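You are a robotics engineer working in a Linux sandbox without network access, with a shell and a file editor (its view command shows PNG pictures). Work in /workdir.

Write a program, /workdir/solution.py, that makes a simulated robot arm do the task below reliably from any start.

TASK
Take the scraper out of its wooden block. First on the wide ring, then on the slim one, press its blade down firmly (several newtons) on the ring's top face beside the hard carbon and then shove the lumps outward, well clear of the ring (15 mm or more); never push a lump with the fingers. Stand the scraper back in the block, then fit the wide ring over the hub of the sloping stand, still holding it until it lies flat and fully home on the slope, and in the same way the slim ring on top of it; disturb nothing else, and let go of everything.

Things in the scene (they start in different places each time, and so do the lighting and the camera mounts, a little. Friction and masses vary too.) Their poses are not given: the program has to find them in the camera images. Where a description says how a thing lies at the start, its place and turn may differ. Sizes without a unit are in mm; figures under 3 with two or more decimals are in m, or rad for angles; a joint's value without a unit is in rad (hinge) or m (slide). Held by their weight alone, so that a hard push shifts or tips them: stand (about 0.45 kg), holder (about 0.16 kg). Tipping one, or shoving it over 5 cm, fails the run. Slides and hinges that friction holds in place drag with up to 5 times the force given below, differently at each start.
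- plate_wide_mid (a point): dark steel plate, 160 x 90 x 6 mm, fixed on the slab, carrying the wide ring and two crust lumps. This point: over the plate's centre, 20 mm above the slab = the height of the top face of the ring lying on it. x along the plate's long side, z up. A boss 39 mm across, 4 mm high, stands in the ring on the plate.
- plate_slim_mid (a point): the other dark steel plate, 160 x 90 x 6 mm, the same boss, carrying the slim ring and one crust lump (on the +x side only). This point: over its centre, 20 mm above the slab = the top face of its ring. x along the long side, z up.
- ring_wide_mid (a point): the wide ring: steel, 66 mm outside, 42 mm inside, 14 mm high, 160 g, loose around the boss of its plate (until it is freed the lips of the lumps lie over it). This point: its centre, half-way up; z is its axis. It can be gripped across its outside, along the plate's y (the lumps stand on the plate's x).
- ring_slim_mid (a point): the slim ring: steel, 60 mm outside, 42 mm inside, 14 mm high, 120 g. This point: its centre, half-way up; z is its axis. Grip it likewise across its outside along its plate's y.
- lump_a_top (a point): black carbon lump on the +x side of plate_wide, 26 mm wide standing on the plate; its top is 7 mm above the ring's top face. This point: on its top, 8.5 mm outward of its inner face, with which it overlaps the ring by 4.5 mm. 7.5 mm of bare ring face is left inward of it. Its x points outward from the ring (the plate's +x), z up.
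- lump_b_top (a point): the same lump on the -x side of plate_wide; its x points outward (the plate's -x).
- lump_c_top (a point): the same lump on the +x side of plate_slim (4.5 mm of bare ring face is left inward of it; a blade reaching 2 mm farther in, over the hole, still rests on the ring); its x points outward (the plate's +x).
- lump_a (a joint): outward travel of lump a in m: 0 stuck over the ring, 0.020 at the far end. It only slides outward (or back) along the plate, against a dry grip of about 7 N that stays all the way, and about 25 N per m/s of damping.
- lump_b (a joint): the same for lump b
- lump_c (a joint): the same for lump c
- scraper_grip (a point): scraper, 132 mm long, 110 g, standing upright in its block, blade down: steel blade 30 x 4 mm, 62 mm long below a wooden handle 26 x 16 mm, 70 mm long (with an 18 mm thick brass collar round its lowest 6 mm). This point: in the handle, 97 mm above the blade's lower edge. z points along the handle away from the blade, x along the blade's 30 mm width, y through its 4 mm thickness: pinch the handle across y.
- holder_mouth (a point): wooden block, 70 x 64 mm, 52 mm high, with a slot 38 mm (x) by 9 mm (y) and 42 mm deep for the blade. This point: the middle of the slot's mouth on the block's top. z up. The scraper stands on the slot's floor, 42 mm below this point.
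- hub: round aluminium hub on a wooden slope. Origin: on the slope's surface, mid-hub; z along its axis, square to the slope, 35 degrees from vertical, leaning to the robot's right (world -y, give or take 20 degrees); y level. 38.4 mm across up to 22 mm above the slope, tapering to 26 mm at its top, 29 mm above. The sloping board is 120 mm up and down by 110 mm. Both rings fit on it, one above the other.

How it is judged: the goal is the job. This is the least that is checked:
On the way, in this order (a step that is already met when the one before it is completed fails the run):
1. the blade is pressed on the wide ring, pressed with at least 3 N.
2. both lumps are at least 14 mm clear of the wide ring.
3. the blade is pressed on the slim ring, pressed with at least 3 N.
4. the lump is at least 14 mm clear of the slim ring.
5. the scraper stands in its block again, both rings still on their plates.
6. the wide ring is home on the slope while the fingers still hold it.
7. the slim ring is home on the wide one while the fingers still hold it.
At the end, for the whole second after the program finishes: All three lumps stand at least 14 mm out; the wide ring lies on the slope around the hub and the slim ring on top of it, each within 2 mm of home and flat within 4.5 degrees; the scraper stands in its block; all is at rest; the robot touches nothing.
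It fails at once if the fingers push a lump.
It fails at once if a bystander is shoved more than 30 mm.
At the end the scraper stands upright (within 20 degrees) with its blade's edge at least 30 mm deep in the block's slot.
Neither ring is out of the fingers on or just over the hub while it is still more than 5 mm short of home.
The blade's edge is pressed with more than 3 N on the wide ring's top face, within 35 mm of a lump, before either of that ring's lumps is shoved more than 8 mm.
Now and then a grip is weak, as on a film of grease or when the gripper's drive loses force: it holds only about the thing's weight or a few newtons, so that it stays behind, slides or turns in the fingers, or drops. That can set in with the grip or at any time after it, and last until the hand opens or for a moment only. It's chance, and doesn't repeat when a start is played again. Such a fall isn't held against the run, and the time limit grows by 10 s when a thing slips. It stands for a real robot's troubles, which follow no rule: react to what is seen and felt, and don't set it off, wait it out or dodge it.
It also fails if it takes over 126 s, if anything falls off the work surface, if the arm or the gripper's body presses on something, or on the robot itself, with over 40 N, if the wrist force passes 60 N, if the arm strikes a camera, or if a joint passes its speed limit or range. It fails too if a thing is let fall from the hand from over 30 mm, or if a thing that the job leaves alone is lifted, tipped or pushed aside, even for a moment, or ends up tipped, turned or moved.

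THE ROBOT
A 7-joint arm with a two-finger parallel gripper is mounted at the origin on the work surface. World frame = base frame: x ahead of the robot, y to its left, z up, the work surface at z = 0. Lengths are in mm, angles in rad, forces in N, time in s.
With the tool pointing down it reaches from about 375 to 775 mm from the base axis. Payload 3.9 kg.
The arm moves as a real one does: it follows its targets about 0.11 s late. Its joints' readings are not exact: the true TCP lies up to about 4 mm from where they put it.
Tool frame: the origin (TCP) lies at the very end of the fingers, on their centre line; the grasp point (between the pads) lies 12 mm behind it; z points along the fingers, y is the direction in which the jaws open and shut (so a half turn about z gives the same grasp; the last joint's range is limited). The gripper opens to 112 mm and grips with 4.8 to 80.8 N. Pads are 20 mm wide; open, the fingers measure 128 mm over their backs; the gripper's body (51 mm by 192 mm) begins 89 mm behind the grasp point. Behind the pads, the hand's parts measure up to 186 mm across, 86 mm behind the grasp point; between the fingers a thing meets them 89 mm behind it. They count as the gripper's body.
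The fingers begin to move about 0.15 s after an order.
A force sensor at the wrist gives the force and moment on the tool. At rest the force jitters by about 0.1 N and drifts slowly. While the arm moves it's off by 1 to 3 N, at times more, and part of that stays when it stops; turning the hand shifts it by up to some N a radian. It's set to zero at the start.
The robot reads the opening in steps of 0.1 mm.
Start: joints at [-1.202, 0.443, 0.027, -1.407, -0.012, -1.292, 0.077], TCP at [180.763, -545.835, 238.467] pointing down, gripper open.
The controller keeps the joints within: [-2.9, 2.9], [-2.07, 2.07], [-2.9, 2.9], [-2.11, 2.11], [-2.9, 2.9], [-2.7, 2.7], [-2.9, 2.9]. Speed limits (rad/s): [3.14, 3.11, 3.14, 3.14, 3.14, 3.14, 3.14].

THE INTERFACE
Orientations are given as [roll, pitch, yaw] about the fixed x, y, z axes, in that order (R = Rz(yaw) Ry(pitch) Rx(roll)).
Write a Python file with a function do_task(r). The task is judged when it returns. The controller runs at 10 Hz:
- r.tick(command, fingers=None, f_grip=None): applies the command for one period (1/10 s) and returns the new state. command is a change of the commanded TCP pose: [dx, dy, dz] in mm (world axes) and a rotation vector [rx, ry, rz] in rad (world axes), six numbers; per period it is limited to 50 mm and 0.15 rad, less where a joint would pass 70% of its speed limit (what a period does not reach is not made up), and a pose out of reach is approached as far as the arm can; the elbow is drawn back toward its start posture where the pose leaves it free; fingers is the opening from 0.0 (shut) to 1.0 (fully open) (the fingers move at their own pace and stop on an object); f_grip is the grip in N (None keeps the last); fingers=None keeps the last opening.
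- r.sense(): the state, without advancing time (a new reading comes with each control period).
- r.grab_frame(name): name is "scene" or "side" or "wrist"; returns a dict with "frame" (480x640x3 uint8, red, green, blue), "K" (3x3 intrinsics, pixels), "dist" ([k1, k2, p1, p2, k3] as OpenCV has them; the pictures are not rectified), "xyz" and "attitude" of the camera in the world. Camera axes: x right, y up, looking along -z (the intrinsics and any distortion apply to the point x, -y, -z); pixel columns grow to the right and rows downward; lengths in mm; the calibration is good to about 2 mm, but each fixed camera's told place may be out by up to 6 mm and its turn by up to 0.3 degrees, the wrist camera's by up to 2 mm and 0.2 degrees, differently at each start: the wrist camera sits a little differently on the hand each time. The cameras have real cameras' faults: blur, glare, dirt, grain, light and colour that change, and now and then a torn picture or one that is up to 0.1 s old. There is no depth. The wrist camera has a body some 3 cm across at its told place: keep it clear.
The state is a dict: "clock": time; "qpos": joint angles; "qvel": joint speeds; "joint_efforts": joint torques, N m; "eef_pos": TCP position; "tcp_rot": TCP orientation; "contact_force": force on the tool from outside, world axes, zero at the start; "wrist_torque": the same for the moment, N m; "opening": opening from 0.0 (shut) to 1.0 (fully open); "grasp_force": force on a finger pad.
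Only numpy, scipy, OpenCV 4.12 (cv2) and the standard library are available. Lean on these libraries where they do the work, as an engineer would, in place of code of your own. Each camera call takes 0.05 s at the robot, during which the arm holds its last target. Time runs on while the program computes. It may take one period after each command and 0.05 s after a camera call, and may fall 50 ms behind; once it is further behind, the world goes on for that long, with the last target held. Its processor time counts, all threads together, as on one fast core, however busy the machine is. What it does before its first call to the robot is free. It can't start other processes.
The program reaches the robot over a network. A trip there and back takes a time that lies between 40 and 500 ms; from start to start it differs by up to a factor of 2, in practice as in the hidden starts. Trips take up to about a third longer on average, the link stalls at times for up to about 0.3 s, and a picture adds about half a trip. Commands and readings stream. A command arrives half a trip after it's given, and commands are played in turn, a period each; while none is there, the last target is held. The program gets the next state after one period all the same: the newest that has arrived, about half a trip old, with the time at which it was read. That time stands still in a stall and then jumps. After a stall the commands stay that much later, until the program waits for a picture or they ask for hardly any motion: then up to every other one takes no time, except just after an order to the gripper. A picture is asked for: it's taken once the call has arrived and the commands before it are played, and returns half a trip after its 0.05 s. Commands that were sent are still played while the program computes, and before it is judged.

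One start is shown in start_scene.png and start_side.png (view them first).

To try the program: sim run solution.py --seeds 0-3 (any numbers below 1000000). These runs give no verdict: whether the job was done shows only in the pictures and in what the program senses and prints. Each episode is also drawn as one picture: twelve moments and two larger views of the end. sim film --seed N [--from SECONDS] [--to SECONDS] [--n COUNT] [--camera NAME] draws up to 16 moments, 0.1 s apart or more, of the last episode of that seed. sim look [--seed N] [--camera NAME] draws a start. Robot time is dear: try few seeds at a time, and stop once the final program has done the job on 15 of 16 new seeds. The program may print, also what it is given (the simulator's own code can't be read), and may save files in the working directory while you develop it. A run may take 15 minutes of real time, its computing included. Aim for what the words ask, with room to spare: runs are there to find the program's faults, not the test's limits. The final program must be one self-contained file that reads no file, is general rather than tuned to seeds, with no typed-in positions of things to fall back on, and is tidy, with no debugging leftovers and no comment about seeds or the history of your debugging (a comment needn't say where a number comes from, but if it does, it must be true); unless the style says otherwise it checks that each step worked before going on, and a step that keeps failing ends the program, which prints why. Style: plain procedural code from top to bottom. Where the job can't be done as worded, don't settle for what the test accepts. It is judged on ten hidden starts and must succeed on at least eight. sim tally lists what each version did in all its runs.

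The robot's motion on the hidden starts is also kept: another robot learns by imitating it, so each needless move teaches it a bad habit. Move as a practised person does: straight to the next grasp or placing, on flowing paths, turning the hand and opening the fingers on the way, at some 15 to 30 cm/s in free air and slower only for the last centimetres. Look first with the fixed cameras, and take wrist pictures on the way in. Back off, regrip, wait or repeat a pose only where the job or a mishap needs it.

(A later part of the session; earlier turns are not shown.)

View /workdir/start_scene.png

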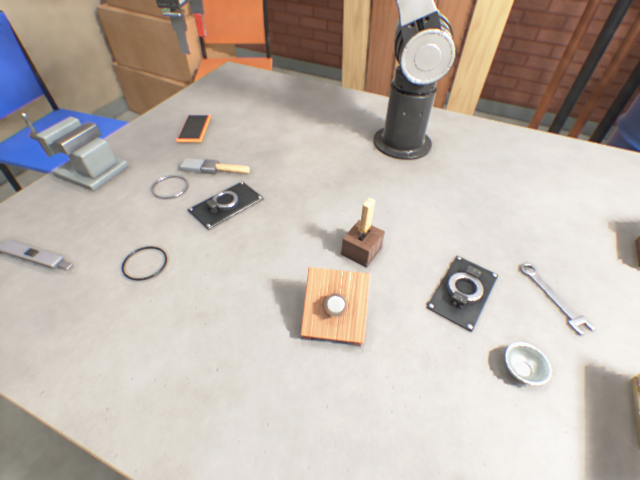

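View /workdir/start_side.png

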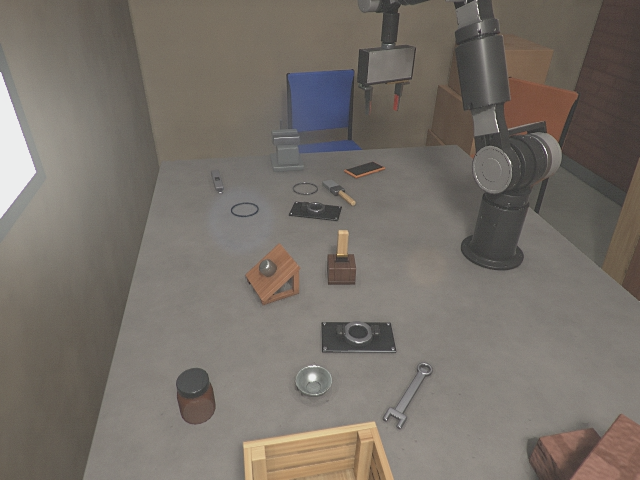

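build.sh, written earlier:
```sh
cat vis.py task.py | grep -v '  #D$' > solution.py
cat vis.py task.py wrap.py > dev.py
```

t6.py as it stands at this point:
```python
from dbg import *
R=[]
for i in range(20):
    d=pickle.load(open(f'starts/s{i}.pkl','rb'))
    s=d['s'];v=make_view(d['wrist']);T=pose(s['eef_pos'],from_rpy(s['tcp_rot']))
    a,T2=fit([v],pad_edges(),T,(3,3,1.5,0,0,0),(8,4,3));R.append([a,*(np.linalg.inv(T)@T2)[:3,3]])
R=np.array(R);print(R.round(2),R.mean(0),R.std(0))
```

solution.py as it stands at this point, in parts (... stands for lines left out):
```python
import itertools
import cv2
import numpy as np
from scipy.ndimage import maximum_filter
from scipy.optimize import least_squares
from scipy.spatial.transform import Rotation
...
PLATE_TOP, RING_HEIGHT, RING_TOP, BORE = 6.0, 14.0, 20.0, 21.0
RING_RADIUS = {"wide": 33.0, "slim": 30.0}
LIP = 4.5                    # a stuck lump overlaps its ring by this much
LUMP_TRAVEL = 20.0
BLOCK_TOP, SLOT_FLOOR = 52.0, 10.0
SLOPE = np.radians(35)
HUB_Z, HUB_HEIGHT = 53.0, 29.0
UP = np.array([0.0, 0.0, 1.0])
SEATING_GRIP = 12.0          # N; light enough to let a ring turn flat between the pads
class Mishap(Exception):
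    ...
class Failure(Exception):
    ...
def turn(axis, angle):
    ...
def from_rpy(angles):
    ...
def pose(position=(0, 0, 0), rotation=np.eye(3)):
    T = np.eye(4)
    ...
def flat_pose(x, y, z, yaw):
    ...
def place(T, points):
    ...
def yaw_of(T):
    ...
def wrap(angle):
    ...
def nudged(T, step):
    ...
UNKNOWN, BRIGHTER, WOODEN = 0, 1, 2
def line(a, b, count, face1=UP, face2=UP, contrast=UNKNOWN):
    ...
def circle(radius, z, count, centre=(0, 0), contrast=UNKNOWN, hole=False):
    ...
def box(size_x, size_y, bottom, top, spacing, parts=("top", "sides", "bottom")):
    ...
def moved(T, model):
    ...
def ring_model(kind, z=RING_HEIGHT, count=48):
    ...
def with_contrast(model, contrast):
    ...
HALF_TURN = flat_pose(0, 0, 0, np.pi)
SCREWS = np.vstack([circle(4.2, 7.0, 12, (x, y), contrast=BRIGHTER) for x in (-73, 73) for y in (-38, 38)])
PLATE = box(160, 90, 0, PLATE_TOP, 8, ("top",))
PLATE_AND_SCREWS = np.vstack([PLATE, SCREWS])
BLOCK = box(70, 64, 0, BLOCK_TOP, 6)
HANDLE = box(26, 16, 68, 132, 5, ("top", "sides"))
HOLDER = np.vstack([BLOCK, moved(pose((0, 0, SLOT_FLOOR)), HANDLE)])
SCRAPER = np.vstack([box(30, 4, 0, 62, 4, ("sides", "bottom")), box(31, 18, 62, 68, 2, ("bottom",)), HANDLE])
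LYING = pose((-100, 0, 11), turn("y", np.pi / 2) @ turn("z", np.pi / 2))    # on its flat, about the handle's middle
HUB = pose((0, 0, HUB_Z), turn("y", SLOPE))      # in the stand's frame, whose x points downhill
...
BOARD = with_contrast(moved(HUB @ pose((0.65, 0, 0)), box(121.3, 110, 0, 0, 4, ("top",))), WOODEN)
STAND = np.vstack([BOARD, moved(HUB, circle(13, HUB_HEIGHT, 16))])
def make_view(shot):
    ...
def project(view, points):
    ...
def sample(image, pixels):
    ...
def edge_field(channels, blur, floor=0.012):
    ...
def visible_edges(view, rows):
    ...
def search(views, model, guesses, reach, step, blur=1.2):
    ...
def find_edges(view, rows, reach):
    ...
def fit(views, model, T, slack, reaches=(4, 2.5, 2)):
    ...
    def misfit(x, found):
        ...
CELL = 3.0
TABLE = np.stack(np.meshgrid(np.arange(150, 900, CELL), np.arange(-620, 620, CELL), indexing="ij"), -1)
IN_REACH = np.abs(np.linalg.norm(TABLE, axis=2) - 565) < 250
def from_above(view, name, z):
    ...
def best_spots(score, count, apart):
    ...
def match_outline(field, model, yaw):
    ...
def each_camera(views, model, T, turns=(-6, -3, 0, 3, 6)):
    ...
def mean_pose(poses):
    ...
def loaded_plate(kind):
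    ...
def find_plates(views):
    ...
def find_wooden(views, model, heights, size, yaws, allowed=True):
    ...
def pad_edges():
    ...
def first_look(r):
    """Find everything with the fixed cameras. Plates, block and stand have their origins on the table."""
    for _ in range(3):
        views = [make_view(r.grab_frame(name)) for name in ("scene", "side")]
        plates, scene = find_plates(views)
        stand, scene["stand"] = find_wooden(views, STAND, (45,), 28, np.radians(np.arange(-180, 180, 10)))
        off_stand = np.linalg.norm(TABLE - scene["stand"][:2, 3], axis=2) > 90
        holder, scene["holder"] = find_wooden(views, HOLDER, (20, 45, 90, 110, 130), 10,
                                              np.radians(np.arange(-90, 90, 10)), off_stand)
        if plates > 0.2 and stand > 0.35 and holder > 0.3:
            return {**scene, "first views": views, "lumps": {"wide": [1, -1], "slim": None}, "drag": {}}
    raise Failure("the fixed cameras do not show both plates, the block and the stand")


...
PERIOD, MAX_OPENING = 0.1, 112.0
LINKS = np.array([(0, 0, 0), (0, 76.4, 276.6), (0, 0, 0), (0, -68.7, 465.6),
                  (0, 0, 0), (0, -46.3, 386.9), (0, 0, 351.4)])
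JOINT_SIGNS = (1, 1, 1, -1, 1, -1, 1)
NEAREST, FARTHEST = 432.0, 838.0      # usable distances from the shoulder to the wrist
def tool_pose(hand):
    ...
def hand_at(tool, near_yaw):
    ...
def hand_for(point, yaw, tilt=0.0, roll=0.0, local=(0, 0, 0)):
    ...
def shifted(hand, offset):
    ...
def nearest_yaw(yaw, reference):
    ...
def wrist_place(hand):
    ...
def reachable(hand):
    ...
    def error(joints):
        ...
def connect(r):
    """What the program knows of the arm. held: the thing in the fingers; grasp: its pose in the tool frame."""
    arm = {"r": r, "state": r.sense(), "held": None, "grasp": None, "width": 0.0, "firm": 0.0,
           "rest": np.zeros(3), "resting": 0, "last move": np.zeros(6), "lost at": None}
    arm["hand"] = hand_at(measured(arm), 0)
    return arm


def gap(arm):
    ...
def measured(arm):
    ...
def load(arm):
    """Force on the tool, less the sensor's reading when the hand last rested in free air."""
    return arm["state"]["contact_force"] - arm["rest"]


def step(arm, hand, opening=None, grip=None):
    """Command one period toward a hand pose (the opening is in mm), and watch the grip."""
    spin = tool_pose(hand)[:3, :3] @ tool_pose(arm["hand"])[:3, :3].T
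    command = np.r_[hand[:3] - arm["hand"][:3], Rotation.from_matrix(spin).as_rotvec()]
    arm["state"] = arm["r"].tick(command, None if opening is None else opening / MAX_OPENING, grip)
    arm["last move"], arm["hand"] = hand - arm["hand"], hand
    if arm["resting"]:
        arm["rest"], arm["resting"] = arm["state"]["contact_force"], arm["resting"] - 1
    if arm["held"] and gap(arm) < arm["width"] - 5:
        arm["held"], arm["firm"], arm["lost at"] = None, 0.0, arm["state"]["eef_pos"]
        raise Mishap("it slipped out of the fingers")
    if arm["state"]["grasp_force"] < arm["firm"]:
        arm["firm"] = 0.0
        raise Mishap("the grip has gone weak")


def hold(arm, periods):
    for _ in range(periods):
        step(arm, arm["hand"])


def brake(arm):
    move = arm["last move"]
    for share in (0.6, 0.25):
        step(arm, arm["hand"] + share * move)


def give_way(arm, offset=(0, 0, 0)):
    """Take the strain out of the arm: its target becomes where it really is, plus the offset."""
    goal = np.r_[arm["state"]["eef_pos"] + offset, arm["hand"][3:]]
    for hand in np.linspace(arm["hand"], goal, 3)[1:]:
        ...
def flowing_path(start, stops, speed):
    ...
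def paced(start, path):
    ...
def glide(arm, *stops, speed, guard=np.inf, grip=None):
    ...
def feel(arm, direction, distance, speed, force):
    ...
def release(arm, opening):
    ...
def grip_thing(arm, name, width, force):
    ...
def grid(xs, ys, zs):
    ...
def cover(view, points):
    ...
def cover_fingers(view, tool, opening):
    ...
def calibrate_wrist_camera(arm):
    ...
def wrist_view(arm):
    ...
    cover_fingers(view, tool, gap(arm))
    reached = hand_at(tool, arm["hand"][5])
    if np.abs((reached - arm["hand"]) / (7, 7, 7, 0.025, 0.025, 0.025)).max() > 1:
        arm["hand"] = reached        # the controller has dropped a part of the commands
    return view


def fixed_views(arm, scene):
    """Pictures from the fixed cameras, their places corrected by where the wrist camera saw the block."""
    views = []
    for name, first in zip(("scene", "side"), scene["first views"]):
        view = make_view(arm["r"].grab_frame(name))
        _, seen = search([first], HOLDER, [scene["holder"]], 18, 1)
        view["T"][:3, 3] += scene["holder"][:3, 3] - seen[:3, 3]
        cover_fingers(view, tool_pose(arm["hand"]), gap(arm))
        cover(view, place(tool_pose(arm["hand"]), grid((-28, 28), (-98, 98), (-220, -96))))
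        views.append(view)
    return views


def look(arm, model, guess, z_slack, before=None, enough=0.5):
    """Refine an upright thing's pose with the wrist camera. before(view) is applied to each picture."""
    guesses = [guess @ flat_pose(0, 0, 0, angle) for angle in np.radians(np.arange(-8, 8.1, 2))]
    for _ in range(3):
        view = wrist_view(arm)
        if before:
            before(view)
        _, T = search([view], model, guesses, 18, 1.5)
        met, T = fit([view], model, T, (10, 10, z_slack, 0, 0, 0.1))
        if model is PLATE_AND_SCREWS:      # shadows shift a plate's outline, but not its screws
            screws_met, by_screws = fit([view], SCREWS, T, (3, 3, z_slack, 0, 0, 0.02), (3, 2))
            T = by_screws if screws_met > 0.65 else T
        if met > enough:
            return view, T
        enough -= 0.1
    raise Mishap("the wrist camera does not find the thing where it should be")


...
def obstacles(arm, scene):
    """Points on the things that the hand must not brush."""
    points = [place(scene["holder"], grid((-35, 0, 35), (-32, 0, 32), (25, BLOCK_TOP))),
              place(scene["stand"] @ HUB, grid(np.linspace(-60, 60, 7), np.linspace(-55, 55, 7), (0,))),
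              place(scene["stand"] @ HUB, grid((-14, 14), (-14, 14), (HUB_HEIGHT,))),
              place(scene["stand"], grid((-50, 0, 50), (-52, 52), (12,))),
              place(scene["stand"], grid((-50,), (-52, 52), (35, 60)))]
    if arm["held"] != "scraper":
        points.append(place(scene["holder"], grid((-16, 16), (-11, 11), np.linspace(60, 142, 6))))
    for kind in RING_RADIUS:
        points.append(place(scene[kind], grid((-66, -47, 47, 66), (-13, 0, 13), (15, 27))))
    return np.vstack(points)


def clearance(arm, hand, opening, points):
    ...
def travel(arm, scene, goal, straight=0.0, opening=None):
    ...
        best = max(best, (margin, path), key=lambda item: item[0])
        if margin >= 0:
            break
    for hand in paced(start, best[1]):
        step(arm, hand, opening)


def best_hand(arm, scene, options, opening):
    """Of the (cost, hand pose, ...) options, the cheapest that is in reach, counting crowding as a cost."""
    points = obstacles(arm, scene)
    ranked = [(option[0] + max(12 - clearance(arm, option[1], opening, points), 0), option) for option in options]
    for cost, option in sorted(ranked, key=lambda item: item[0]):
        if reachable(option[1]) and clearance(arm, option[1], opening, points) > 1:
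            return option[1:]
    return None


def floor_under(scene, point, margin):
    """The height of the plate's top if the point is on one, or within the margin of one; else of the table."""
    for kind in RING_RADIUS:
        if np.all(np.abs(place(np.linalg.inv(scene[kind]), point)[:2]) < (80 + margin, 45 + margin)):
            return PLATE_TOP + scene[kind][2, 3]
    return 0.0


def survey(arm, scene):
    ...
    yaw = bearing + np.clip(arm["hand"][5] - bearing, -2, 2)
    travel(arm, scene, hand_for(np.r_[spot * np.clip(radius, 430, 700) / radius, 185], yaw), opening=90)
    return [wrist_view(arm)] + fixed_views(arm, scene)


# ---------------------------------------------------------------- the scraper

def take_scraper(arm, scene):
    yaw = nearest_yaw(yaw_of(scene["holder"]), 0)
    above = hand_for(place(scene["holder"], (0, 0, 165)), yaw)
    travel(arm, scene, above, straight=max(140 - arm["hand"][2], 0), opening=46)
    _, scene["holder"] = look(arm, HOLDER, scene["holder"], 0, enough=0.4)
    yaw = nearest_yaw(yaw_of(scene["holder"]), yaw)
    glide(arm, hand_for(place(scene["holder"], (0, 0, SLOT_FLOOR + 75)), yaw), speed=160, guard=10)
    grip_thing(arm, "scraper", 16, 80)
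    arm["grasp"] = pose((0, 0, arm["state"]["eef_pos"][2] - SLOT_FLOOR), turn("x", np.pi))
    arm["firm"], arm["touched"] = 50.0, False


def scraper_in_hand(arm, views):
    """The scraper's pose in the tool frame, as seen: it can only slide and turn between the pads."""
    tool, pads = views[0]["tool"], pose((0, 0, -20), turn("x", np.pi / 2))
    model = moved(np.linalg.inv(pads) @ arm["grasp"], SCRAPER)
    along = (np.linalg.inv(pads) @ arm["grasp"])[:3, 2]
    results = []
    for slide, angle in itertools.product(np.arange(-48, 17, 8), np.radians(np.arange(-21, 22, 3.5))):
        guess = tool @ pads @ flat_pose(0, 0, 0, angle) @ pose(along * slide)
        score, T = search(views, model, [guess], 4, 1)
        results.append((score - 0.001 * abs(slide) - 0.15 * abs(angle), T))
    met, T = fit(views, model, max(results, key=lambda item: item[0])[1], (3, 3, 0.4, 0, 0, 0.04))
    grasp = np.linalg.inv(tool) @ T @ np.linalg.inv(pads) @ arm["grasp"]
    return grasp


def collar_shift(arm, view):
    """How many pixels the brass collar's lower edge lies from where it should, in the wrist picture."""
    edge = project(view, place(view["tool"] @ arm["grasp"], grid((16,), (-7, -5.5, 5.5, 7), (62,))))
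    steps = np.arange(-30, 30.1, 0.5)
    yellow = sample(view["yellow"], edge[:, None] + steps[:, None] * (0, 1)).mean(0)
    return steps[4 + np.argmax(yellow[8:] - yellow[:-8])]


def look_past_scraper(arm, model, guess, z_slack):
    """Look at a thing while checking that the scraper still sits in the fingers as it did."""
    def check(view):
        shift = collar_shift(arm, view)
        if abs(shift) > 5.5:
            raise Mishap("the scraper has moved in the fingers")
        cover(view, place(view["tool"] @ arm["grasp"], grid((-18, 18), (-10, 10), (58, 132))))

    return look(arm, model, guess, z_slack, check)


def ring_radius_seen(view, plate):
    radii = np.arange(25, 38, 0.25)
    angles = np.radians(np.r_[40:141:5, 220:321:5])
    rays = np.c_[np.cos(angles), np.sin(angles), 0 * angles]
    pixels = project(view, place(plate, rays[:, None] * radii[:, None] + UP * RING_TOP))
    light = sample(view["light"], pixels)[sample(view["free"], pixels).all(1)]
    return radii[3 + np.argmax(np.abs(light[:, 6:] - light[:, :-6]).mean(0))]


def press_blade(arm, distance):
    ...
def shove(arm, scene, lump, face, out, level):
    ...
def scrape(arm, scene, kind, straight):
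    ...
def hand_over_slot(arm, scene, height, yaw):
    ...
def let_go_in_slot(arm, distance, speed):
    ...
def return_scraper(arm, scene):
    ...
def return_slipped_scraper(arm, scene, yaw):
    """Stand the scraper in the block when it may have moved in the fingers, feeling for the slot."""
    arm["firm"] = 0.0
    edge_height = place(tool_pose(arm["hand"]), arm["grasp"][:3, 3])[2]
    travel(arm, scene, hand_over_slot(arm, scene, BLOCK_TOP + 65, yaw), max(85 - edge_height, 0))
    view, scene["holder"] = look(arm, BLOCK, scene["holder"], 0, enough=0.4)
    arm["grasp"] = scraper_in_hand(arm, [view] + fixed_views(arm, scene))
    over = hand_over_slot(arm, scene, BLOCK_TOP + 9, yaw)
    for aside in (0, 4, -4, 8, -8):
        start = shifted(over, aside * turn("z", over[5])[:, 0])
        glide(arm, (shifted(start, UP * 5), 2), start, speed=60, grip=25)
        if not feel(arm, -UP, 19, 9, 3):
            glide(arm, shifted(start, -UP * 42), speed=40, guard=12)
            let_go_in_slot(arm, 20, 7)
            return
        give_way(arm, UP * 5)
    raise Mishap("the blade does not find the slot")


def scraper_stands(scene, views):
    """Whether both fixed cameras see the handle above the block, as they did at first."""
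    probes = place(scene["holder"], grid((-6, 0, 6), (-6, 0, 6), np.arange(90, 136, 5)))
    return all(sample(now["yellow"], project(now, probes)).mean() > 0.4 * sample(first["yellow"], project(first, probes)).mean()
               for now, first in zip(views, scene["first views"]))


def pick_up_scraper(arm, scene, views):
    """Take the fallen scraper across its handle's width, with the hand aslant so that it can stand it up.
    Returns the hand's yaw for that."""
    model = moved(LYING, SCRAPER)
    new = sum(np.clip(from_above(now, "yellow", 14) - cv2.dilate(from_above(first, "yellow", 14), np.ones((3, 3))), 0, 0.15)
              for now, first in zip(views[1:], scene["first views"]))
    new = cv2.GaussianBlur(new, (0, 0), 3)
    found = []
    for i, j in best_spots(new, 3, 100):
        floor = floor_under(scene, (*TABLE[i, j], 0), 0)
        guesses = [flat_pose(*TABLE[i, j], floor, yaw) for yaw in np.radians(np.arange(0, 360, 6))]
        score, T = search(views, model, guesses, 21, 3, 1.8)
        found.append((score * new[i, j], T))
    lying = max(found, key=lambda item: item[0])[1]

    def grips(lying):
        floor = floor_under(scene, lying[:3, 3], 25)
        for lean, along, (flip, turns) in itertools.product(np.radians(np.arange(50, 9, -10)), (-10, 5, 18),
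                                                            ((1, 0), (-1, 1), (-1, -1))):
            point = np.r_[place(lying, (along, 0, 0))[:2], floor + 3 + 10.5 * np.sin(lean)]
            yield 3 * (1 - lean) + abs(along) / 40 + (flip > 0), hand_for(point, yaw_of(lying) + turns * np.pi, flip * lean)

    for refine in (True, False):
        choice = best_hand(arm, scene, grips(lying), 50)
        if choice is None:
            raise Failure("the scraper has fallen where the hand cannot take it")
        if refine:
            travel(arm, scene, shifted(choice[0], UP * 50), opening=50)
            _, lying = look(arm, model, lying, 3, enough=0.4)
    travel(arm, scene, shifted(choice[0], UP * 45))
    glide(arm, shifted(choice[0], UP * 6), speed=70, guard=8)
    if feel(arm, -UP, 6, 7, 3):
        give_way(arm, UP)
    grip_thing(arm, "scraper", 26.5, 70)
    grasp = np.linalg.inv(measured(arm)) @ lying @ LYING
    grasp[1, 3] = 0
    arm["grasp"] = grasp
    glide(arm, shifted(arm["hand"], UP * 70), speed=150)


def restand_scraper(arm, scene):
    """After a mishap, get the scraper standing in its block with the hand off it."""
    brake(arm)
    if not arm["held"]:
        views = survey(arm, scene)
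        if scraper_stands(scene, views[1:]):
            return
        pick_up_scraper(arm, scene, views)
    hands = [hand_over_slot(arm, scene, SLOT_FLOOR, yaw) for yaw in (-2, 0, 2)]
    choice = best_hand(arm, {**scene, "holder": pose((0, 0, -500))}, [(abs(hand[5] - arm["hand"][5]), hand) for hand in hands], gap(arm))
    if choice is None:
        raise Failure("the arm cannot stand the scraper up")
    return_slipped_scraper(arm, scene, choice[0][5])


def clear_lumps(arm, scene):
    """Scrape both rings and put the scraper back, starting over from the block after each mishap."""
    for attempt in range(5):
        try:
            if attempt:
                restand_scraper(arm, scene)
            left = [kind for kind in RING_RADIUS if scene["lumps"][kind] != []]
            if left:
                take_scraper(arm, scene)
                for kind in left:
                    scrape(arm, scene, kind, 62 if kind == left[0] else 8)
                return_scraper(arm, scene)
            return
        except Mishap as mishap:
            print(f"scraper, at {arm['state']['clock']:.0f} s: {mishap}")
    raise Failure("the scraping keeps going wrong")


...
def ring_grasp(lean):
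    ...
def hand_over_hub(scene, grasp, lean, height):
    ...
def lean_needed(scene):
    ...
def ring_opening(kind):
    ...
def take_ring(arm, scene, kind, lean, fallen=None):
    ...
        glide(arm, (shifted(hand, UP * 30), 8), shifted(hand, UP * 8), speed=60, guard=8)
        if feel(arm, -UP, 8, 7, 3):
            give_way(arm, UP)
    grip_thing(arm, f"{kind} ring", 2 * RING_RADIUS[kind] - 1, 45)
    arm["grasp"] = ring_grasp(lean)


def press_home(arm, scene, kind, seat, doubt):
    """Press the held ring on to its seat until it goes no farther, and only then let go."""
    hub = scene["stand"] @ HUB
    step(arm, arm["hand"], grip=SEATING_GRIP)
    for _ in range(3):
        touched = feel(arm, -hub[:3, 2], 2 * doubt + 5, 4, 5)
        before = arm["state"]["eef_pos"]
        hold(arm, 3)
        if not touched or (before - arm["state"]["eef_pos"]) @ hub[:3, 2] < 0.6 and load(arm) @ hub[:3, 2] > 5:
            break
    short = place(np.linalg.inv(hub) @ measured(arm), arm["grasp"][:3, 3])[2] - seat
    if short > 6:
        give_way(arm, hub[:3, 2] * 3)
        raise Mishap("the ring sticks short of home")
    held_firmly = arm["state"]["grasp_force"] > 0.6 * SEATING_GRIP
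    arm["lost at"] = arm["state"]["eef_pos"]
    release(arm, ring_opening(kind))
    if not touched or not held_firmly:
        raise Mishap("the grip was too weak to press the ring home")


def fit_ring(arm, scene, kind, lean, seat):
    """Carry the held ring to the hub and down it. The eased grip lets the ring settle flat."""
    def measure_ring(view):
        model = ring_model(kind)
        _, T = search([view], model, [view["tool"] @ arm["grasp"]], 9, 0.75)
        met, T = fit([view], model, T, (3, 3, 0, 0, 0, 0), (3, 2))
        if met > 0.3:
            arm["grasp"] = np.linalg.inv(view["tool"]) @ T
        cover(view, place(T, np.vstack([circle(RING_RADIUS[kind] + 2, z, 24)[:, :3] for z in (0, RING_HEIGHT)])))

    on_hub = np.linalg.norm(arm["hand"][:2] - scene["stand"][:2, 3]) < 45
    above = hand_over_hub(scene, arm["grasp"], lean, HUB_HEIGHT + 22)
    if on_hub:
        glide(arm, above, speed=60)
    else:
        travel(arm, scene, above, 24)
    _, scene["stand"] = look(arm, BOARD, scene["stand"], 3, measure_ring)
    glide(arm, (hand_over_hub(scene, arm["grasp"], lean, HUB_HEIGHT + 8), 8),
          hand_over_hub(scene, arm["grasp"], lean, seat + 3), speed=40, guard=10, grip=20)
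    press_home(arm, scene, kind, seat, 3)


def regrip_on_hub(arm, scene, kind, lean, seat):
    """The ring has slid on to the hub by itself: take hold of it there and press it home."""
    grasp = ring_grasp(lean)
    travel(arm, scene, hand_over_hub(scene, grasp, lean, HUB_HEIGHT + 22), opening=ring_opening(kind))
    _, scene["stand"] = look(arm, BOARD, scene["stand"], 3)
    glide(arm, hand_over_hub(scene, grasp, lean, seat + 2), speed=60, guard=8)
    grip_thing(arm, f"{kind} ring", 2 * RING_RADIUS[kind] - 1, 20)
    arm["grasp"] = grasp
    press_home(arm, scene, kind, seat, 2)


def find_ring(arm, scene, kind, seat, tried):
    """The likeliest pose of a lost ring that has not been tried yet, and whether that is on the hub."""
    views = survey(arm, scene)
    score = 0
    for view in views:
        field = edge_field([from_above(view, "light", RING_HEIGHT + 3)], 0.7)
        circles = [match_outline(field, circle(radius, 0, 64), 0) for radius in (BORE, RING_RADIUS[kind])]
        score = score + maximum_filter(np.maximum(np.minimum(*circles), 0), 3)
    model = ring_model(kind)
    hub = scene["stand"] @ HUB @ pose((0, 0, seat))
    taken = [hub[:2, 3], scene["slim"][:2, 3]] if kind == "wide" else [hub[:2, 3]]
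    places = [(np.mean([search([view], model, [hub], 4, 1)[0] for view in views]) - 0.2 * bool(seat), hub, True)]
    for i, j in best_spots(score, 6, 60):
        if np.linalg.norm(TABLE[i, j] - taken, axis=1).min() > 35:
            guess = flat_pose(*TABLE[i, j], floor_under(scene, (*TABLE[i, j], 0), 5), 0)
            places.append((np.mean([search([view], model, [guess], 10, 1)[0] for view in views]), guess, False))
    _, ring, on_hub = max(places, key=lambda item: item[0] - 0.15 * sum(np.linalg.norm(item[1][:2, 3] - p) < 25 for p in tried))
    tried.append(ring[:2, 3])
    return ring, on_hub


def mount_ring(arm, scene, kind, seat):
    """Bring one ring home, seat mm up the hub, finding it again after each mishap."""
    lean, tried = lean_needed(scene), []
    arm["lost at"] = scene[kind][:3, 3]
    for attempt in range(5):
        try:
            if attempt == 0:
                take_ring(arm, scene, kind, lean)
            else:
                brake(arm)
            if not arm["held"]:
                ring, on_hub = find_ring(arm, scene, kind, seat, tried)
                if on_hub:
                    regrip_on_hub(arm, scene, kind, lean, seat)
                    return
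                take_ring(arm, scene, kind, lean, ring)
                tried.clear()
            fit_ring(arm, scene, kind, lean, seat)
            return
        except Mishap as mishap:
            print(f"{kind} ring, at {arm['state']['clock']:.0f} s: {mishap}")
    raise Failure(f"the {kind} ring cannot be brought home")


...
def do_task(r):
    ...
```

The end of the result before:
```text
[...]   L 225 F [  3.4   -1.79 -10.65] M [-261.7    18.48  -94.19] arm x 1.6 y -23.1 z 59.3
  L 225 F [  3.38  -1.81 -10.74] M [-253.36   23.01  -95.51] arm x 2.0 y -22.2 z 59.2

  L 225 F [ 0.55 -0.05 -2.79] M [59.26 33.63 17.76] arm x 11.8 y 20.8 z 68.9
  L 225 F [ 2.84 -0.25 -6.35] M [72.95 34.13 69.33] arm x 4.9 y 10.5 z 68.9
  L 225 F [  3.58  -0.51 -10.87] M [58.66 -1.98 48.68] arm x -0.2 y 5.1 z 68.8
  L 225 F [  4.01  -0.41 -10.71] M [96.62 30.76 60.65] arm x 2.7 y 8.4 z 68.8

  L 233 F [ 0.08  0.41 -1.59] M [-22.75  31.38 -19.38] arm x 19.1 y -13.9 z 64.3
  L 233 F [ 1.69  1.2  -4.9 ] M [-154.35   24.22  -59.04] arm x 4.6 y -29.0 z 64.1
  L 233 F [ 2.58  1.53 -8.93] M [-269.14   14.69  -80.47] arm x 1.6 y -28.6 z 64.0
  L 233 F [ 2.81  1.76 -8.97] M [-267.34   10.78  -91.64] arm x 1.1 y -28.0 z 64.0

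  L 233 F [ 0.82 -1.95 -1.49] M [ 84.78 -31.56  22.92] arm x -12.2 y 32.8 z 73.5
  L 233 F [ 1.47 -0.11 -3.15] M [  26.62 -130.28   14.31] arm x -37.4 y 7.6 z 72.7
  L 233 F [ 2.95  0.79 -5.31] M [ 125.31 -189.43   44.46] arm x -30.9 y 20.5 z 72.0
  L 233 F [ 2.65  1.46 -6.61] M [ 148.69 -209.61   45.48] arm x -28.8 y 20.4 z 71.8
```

```bash
cd /workdir; python3 - <<'E'
s=open('task.py').read()
def rep(a,b,n=1):
    global s
    assert s.count(a)>=1,a
    s=s.replace(a,b)
def between(a,b,new):
    global s
    i=s.index(a);j=s.index(b,i);s=s[:i]+new+s[j:]
rep('''"lumps": {"wide": [1, -1], "slim": None}, "drag": {}}''','''"on plates": set(RING_RADIUS),
                    "lumps": {"wide": [1, -1], "slim": None}, "drag": {}}''')
rep('''(-13, 0, 13), (15, 27))))
''','''(-13, 0, 13), (15, 27))))
    for kind in scene["on plates"]:
        points.append(place(scene[kind], circle(RING_RADIUS[kind], RING_TOP, 12)[:, :3]))
''')
between('def take_scraper','def scraper_in_hand','''def collar_offset(view, scraper):
    """How far (mm, along the scraper's x) its brass collar lies from where this pose would put it."""
    steps = np.arange(-12, 12.1, 0.25)
    points = grid((16,), (-7, -5.5, 5.5, 7), (62,))[:, None] + steps[:, None] * (1, 0, 0)
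    yellow = sample(view["yellow"], project(view, place(scraper, points))).mean(0)
    return steps[4 + np.argmax(yellow[:-8] - yellow[8:])]


def take_scraper(arm, scene):
    yaw = nearest_yaw(yaw_of(scene["holder"]), 0)
    above = hand_for(place(scene["holder"], (0, 0, 165)), yaw)
    travel(arm, scene, above, straight=max(140 - arm["hand"][2], 0), opening=46)
    view, scene["holder"] = look(arm, HOLDER, scene["holder"], 0, enough=0.4)
    yaw = nearest_yaw(yaw_of(scene["holder"]), yaw)
    scraper = flat_pose(*scene["holder"][:2, 3], SLOT_FLOOR, yaw)
    print("collar at take", collar_offset(view, scraper))  #D
    scraper = scraper @ pose((np.clip(collar_offset(view, scraper), -4, 4), 0, 0))
    glide(arm, hand_for(place(scraper, (0, 0, 75)), yaw), speed=160, guard=10)
    grip_thing(arm, "scraper", 16, 80)
    along, _, length = place(np.linalg.inv(measured(arm)), scraper[:3, 3])
    arm["grasp"] = pose((along, 0, length), turn("x", np.pi))
    arm["firm"], arm["touched"] = 50.0, False


''')
between('def collar_shift','def ring_radius_seen','''def look_past_scraper(arm, model, guess, z_slack):
    """Look at a thing while checking that the scraper still sits in the fingers as it did."""
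    def check(view):
        scraper = view["tool"] @ arm["grasp"]
        print("collar", collar_offset(view, scraper))  #D
        if abs(collar_offset(view, scraper)) > 3:
            raise Mishap("the scraper has moved in the fingers")
        cover(view, place(scraper, grid((-18, 18), (-10, 10), (58, 132))))

    return look(arm, model, guess, z_slack, check, enough=0.45)


''')
rep('''    fixed_views(arm, scene)  #D
''','')
rep('''    view, scene["holder"] = look(arm, BLOCK, scene["holder"], 0, enough=0.4)
    arm["grasp"] = scraper_in_hand(arm, [view] + fixed_views(arm, scene))
''','''    arm["grasp"] = scraper_in_hand(arm, [wrist_view(arm)] + fixed_views(arm, scene))
''')
between('def fixed_views','def look(','''def fixed_views(arm, scene):
    """Pictures from the fixed cameras, with the hand masked out. They also show if the block has been pushed."""
    views = []
    for name, correction in zip(("scene", "side"), scene["corrections"]):
        view = make_view(arm["r"].grab_frame(name))
        view["T"][:3, 3] += correction
        cover_fingers(view, tool_pose(arm["hand"]), gap(arm))
        cover(view, place(tool_pose(arm["hand"]), grid((-28, 28), (-98, 98), (-220, -96))))
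        views.append(view)
    guesses = [scene["holder"] @ flat_pose(0, 0, 0, angle) for angle in np.radians(np.arange(-24, 25, 4))]
    now, holder = search(views, BLOCK, guesses, 30, 1.5)
    print("block now %.2f was %.2f" % (now, search(views, BLOCK, [scene["holder"]], 1.5, 1.5)[0]), (holder - scene["holder"])[:3, 3].round(1))  #D
    if now > search(views, BLOCK, [scene["holder"]], 1.5, 1.5)[0] + 0.08:
        scene["holder"] = holder
    return views


def align_fixed_cameras(scene):
    """Correct the fixed cameras' told places by where the wrist camera has found the block."""
    scene["corrections"] = [scene["holder"][:3, 3] - search([view], HOLDER, [scene["holder"]], 18, 1)[1][:3, 3]
                            for view in scene["first views"]]
    for view, correction in zip(scene["first views"], scene["corrections"]):
        view["T"][:3, 3] += correction


''')
rep('''    yaw = nearest_yaw(yaw_of(scene["holder"]), yaw)
    scraper =''','''    if "corrections" not in scene:
        align_fixed_cameras(scene)
    yaw = nearest_yaw(yaw_of(scene["holder"]), yaw)
    scraper =''')
rep('zip(("scene", "side"), scene["corrections"])','zip(("scene", "side"), scene.get("corrections", (0, 0)))')
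between('def pick_up_scraper','def restand_scraper','''def find_fallen_scraper(scene, views):
    """The scraper's pose on its flat: it lies where there is new wood to be seen."""
    model = moved(LYING, SCRAPER)
    new = 0
    for now, first in zip(views[1:], scene["first views"]):
        before = cv2.dilate(from_above(first, "yellow", 16), np.ones((3, 3)))
        new = new + np.clip(from_above(now, "yellow", 16) - before, 0, 0.15)
    new = cv2.GaussianBlur(new, (0, 0), 3)
    found = []
    for (i, j), height in itertools.product(best_spots(new, 2, 100), (0, 10, 20)):
        guesses = [flat_pose(*TABLE[i, j], height, yaw) for yaw in np.radians(np.arange(0, 360, 8))]
        score, T = search(views, model, guesses, 24, 3, 1.8)
        print("lying %.2f %.3f" % (score, new[i, j]), T[:3, 3].round(), np.degrees(yaw_of(T)).round())  #D
        found.append((score * new[i, j], T))
    met, lying = fit(views, model, max(found, key=lambda item: item[0])[1], (5, 5, 5, 0, 0.1, 0.1), (5, 3, 2))
    print("lying fit %.2f" % met, lying[:3, 3].round(), np.degrees(np.arcsin(lying[2, 0])).round())  #D
    return lying


def grips_on_fallen(scene, lying, leans):
    """Ways to take the handle across its width, leaning toward its end: (cost, hand pose)."""
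    floor = floor_under(scene, lying[:3, 3], 25)
    for lean, along, halves in itertools.product(np.radians(leans), (-10, 5, 18), (-1, 0, 1)):
        point = place(lying, (along, 0, 8))
        point[2] = max(point[2], floor + 3 + 10.5 * abs(np.sin(lean)))
        cost = 3 * abs(lean - np.pi / 4) + abs(along) / 40 + (halves == 0)
        yield cost, hand_for(point, yaw_of(lying) + halves * np.pi, -lean if halves else lean)


def pick_up_scraper(arm, scene, lying, leans):
    """Take the fallen scraper. Returns whether the hand could get at it with one of these leans."""
    choice = best_hand(arm, scene, grips_on_fallen(scene, lying, leans), 50)
    if choice is None:
        return False
    travel(arm, scene, shifted(choice, UP * 50), opening=50)
    _, seen = look(arm, moved(LYING, SCRAPER), lying, 0, enough=0.35)
    hand = shifted(choice, (seen - lying)[:3, 3]) + (0, 0, 0, 0, 0, wrap(yaw_of(seen) - yaw_of(lying)))
    glide(arm, (shifted(hand, UP * 30), 10), shifted(hand, UP * 6), speed=80, guard=8)
    if feel(arm, -UP, 6, 8, 3):
        give_way(arm, UP)
    grip_thing(arm, "scraper", 26, 70)
    arm["grasp"] = np.linalg.inv(measured(arm)) @ seen @ LYING
    arm["grasp"][1, 3] = 0
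    return True


def turn_fallen_scraper(arm, scene):
    """Lay the held scraper on a bare part of the table, its handle pointing where the hand can lean.
    Returns its new pose."""
    clutter = sum(np.linalg.norm(edge_field([from_above(view, "light", 0)], 1), axis=2) for view in scene["first views"])
    clutter = cv2.GaussianBlur(clutter, (0, 0), 15) + np.linalg.norm(TABLE - arm["hand"][:2], axis=2) / 8000
    options = []
    for i, j in best_spots(-clutter, 12, 90):
        bearing = np.arctan2(TABLE[i, j, 1], TABLE[i, j, 0])
        for yaw in bearing + np.radians([-90, 90, -45, 45]):
            lying = flat_pose(*TABLE[i, j], 2, yaw) @ pose((35, 0, 0))
            hand = hand_at(lying @ LYING @ np.linalg.inv(arm["grasp"]), bearing)
            options.append((30 * clutter[i, j] + 0.2 * abs(hand[5] - arm["hand"][5]), hand))
    hand = best_hand(arm, scene, options, 50)
    if hand is None:
        raise Failure("there is no room to turn the fallen scraper")
    travel(arm, scene, shifted(hand, UP * 10), 35)
    rest(arm)
    feel(arm, -UP, 18, 8, 2.5)
    give_way(arm)
    lying = measured(arm) @ arm["grasp"] @ np.linalg.inv(LYING)
    release(arm, 50)
    glide(arm, shifted(arm["hand"], UP * 50), speed=150)
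    return flat_pose(*lying[:2, 3], 0, yaw_of(lying))


''')
between('def restand_scraper','def clear_lumps','''def restand_scraper(arm, scene):
    """After a mishap, get the scraper standing in its block with the hand off it."""
    brake(arm)
    if not arm["held"]:
        views = survey(arm, scene)
        if scraper_stands(scene, views[1:]):
            return
        lying, aslant = find_fallen_scraper(scene, views), (45, 35, 25, 15)
        if not pick_up_scraper(arm, scene, lying, aslant):
            if not (pick_up_scraper(arm, scene, lying, (0, -15, -30))
                    and pick_up_scraper(arm, scene, turn_fallen_scraper(arm, scene), aslant)):
                raise Failure("the scraper has fallen where the hand cannot take it")
        glide(arm, shifted(arm["hand"], UP * 80), speed=200)
    hands = [hand_over_slot(arm, scene, BLOCK_TOP + 15, yaw) for yaw in (-2, 0, 2)]
    hand = best_hand(arm, scene, [(abs(hand[5] - arm["hand"][5]), hand) for hand in hands], gap(arm))
    if hand is None:
        raise Failure("the arm cannot stand the scraper up")
    return_slipped_scraper(arm, scene, hand[5])


''')
between('def best_hand','def floor_under','''def best_hand(arm, scene, options, opening):
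    """Of the (cost, hand pose) options, the cheapest pose that is in reach and free; crowding is a cost too."""
    points = obstacles(arm, scene)
    options = [(cost, clearance(arm, hand, opening, points), hand) for cost, hand in options]
    for cost, room, hand in sorted(options, key=lambda option: option[0] + max(12 - option[1], 0)):
        if room > 1 and reachable(hand) and wrist_place(shifted(hand, UP * 55))[0] < FARTHEST:
            print("best hand cost %.1f room %.0f" % (cost, room), np.degrees(hand[3:]).round())  #D
            return hand
    return None


''')
rep('choice[0]','choice')
rep('''def hold(arm, periods):
    for _ in range(periods):
        step(arm, arm["hand"])
''','''def hold(arm, periods):
    for _ in range(periods):
        step(arm, arm["hand"])


def rest(arm):
    """Come to rest in free air, and take the force sensor's reading there as its zero."""
    arm["resting"] = 7
    hold(arm, 5)
''')
between('    hand = hand_for(ring[:3, 3], choice[5]','def press_home','''    hand = hand_for(ring[:3, 3], choice[5], -lean, local=ring_grasp(lean)[:3, 3])
    if fallen is None:
        glide(arm, hand, speed=120, guard=12)
    else:
        glide(arm, (shifted(hand, UP * 30), 8), shifted(hand, UP * 6), speed=80, guard=8)
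        if feel(arm, -UP, 6, 8, 3):
            give_way(arm, UP)
    grip_thing(arm, f"{kind} ring", 2 * RING_RADIUS[kind] - 1, 45)
    along, _, length = place(np.linalg.inv(measured(arm)), ring[:3, 3])
    arm["grasp"] = pose((along, 0, length), ring_grasp(lean)[:3, :3])
    print("ring grasp", (arm["grasp"] - ring_grasp(lean))[:3, 3].round(1))  #D


''')
between('    def measure_ring','    on_hub =','''    def cover_ring(view):
        rims = np.vstack([circle(RING_RADIUS[kind] + 3, z, 24)[:, :3] for z in (0, RING_HEIGHT)])
        cover(view, place(view["tool"] @ arm["grasp"], rims))

''')
rep('measure_ring','cover_ring')
rep('seat + 3), speed=40','seat + 4.5), speed=40')
rep('press_home(arm, scene, kind, seat, 3)','press_home(arm, scene, kind, seat)');rep('press_home(arm, scene, kind, seat, 2)','press_home(arm, scene, kind, seat)')
rep('def press_home(arm, scene, kind, seat, doubt)','def press_home(arm, scene, kind, seat)');rep('2 * doubt + 5, 4, 5)','11, 4, 5)');rep('short > 6','short > 7')
rep('seat + 2), speed=60','seat + 3), speed=60')
rep('best_spots(score, 6, 60)','best_spots(cv2.GaussianBlur(score, (0, 0), 1), 6, 60)')
rep('''    arm["lost at"] = scene[kind][:3, 3]
''','''    arm["lost at"] = scene[kind][:3, 3]
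    scene["on plates"].remove(kind)
''')
rep('''"rest": np.zeros(3),''','''"zero": np.zeros(3),''');rep('arm["rest"]','arm["zero"]')
open('task.py','w').write(s)
E
sh build.sh; cat > t10.py <<'E'
exec(open('rep.py').read())
import io,contextlib
rng=np.random.default_rng(1);res=[]
for i in range(20):
    d=pickle.load(open(f'starts/s{i}.pkl','rb'))
    class F:
        def grab_frame(s,n): return d[n]
        def sense(s): return d['s']
    scene=first_look(F());arm=connect(F())
    for k in range(6):
        c=scene[['wide','slim','holder'][k%3]][:3,3];yaw=rng.uniform(-np.pi,np.pi);p=c[:2]+rng.normal(0,30,2)+(90 if k%3<2 else 130)*np.array([np.cos(yaw),np.sin(yaw)])
        L=flat_pose(*p,floor_under(scene,(*p,0),0),yaw);arm['held']=None
        h=best_hand(arm,scene,grips_on_fallen(scene,L,(45,35,25,15)),50);r='direct'
        if h is None: r='turn' if best_hand(arm,scene,grips_on_fallen(scene,L,(0,-15,-30)),50) is not None else 'none'
        else:
            arm['held']='scraper';arm['grasp']=np.linalg.inv(tool_pose(h))@L@LYING
            hs=[hand_over_slot(arm,scene,BLOCK_TOP+15,y) for y in(-2,0,2)]
            if best_hand(arm,scene,[(0,x) for x in hs],26) is None: r='cantstand'
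        res.append(r)
        if r in('none','cantstand'): print(r,p,np.linalg.norm(p),np.degrees(wrap(yaw-np.arctan2(p[1],p[0]))),None if h is None else np.degrees(h[3:]))
import collections;print(collections.Counter(res))
E
python3 t10.py
```

```text
none [615.56 289.66] 680.3123377981547 -14.908023938509967 None
none [510.42 -94.92] 519.1709069288914 125.59977879548443 None
cantstand [412.52  72.02] 418.75776111308073 88.97571213407011 [ 0.   45.   98.88]
cantstand [584.22 125.56] 597.5611465608971 -12.00111897224512 [ 0.   35.    0.13]
none [ 476.22 -210.6 ] 520.7128215553579 -146.60888789272718 None
none [550.71 -29.01] 551.4722134039991 39.67147932992499 None
none [ 348.94 -110.04] 365.8830125375666 -128.8052942406964 None
none [540.63 141.32] 558.7914193574021 -72.53920414263557 None
none [260.49   6.02] 260.5632677671587 152.32555609164666 None
none [346.03  61.85] 351.5135482431762 -149.391171348625 None
none [292.85 122.83] 317.56643722088404 138.1670221828402 None
Counter({'direct': 80, 'turn': 29, 'none': 9, 'cantstand': 2})
```

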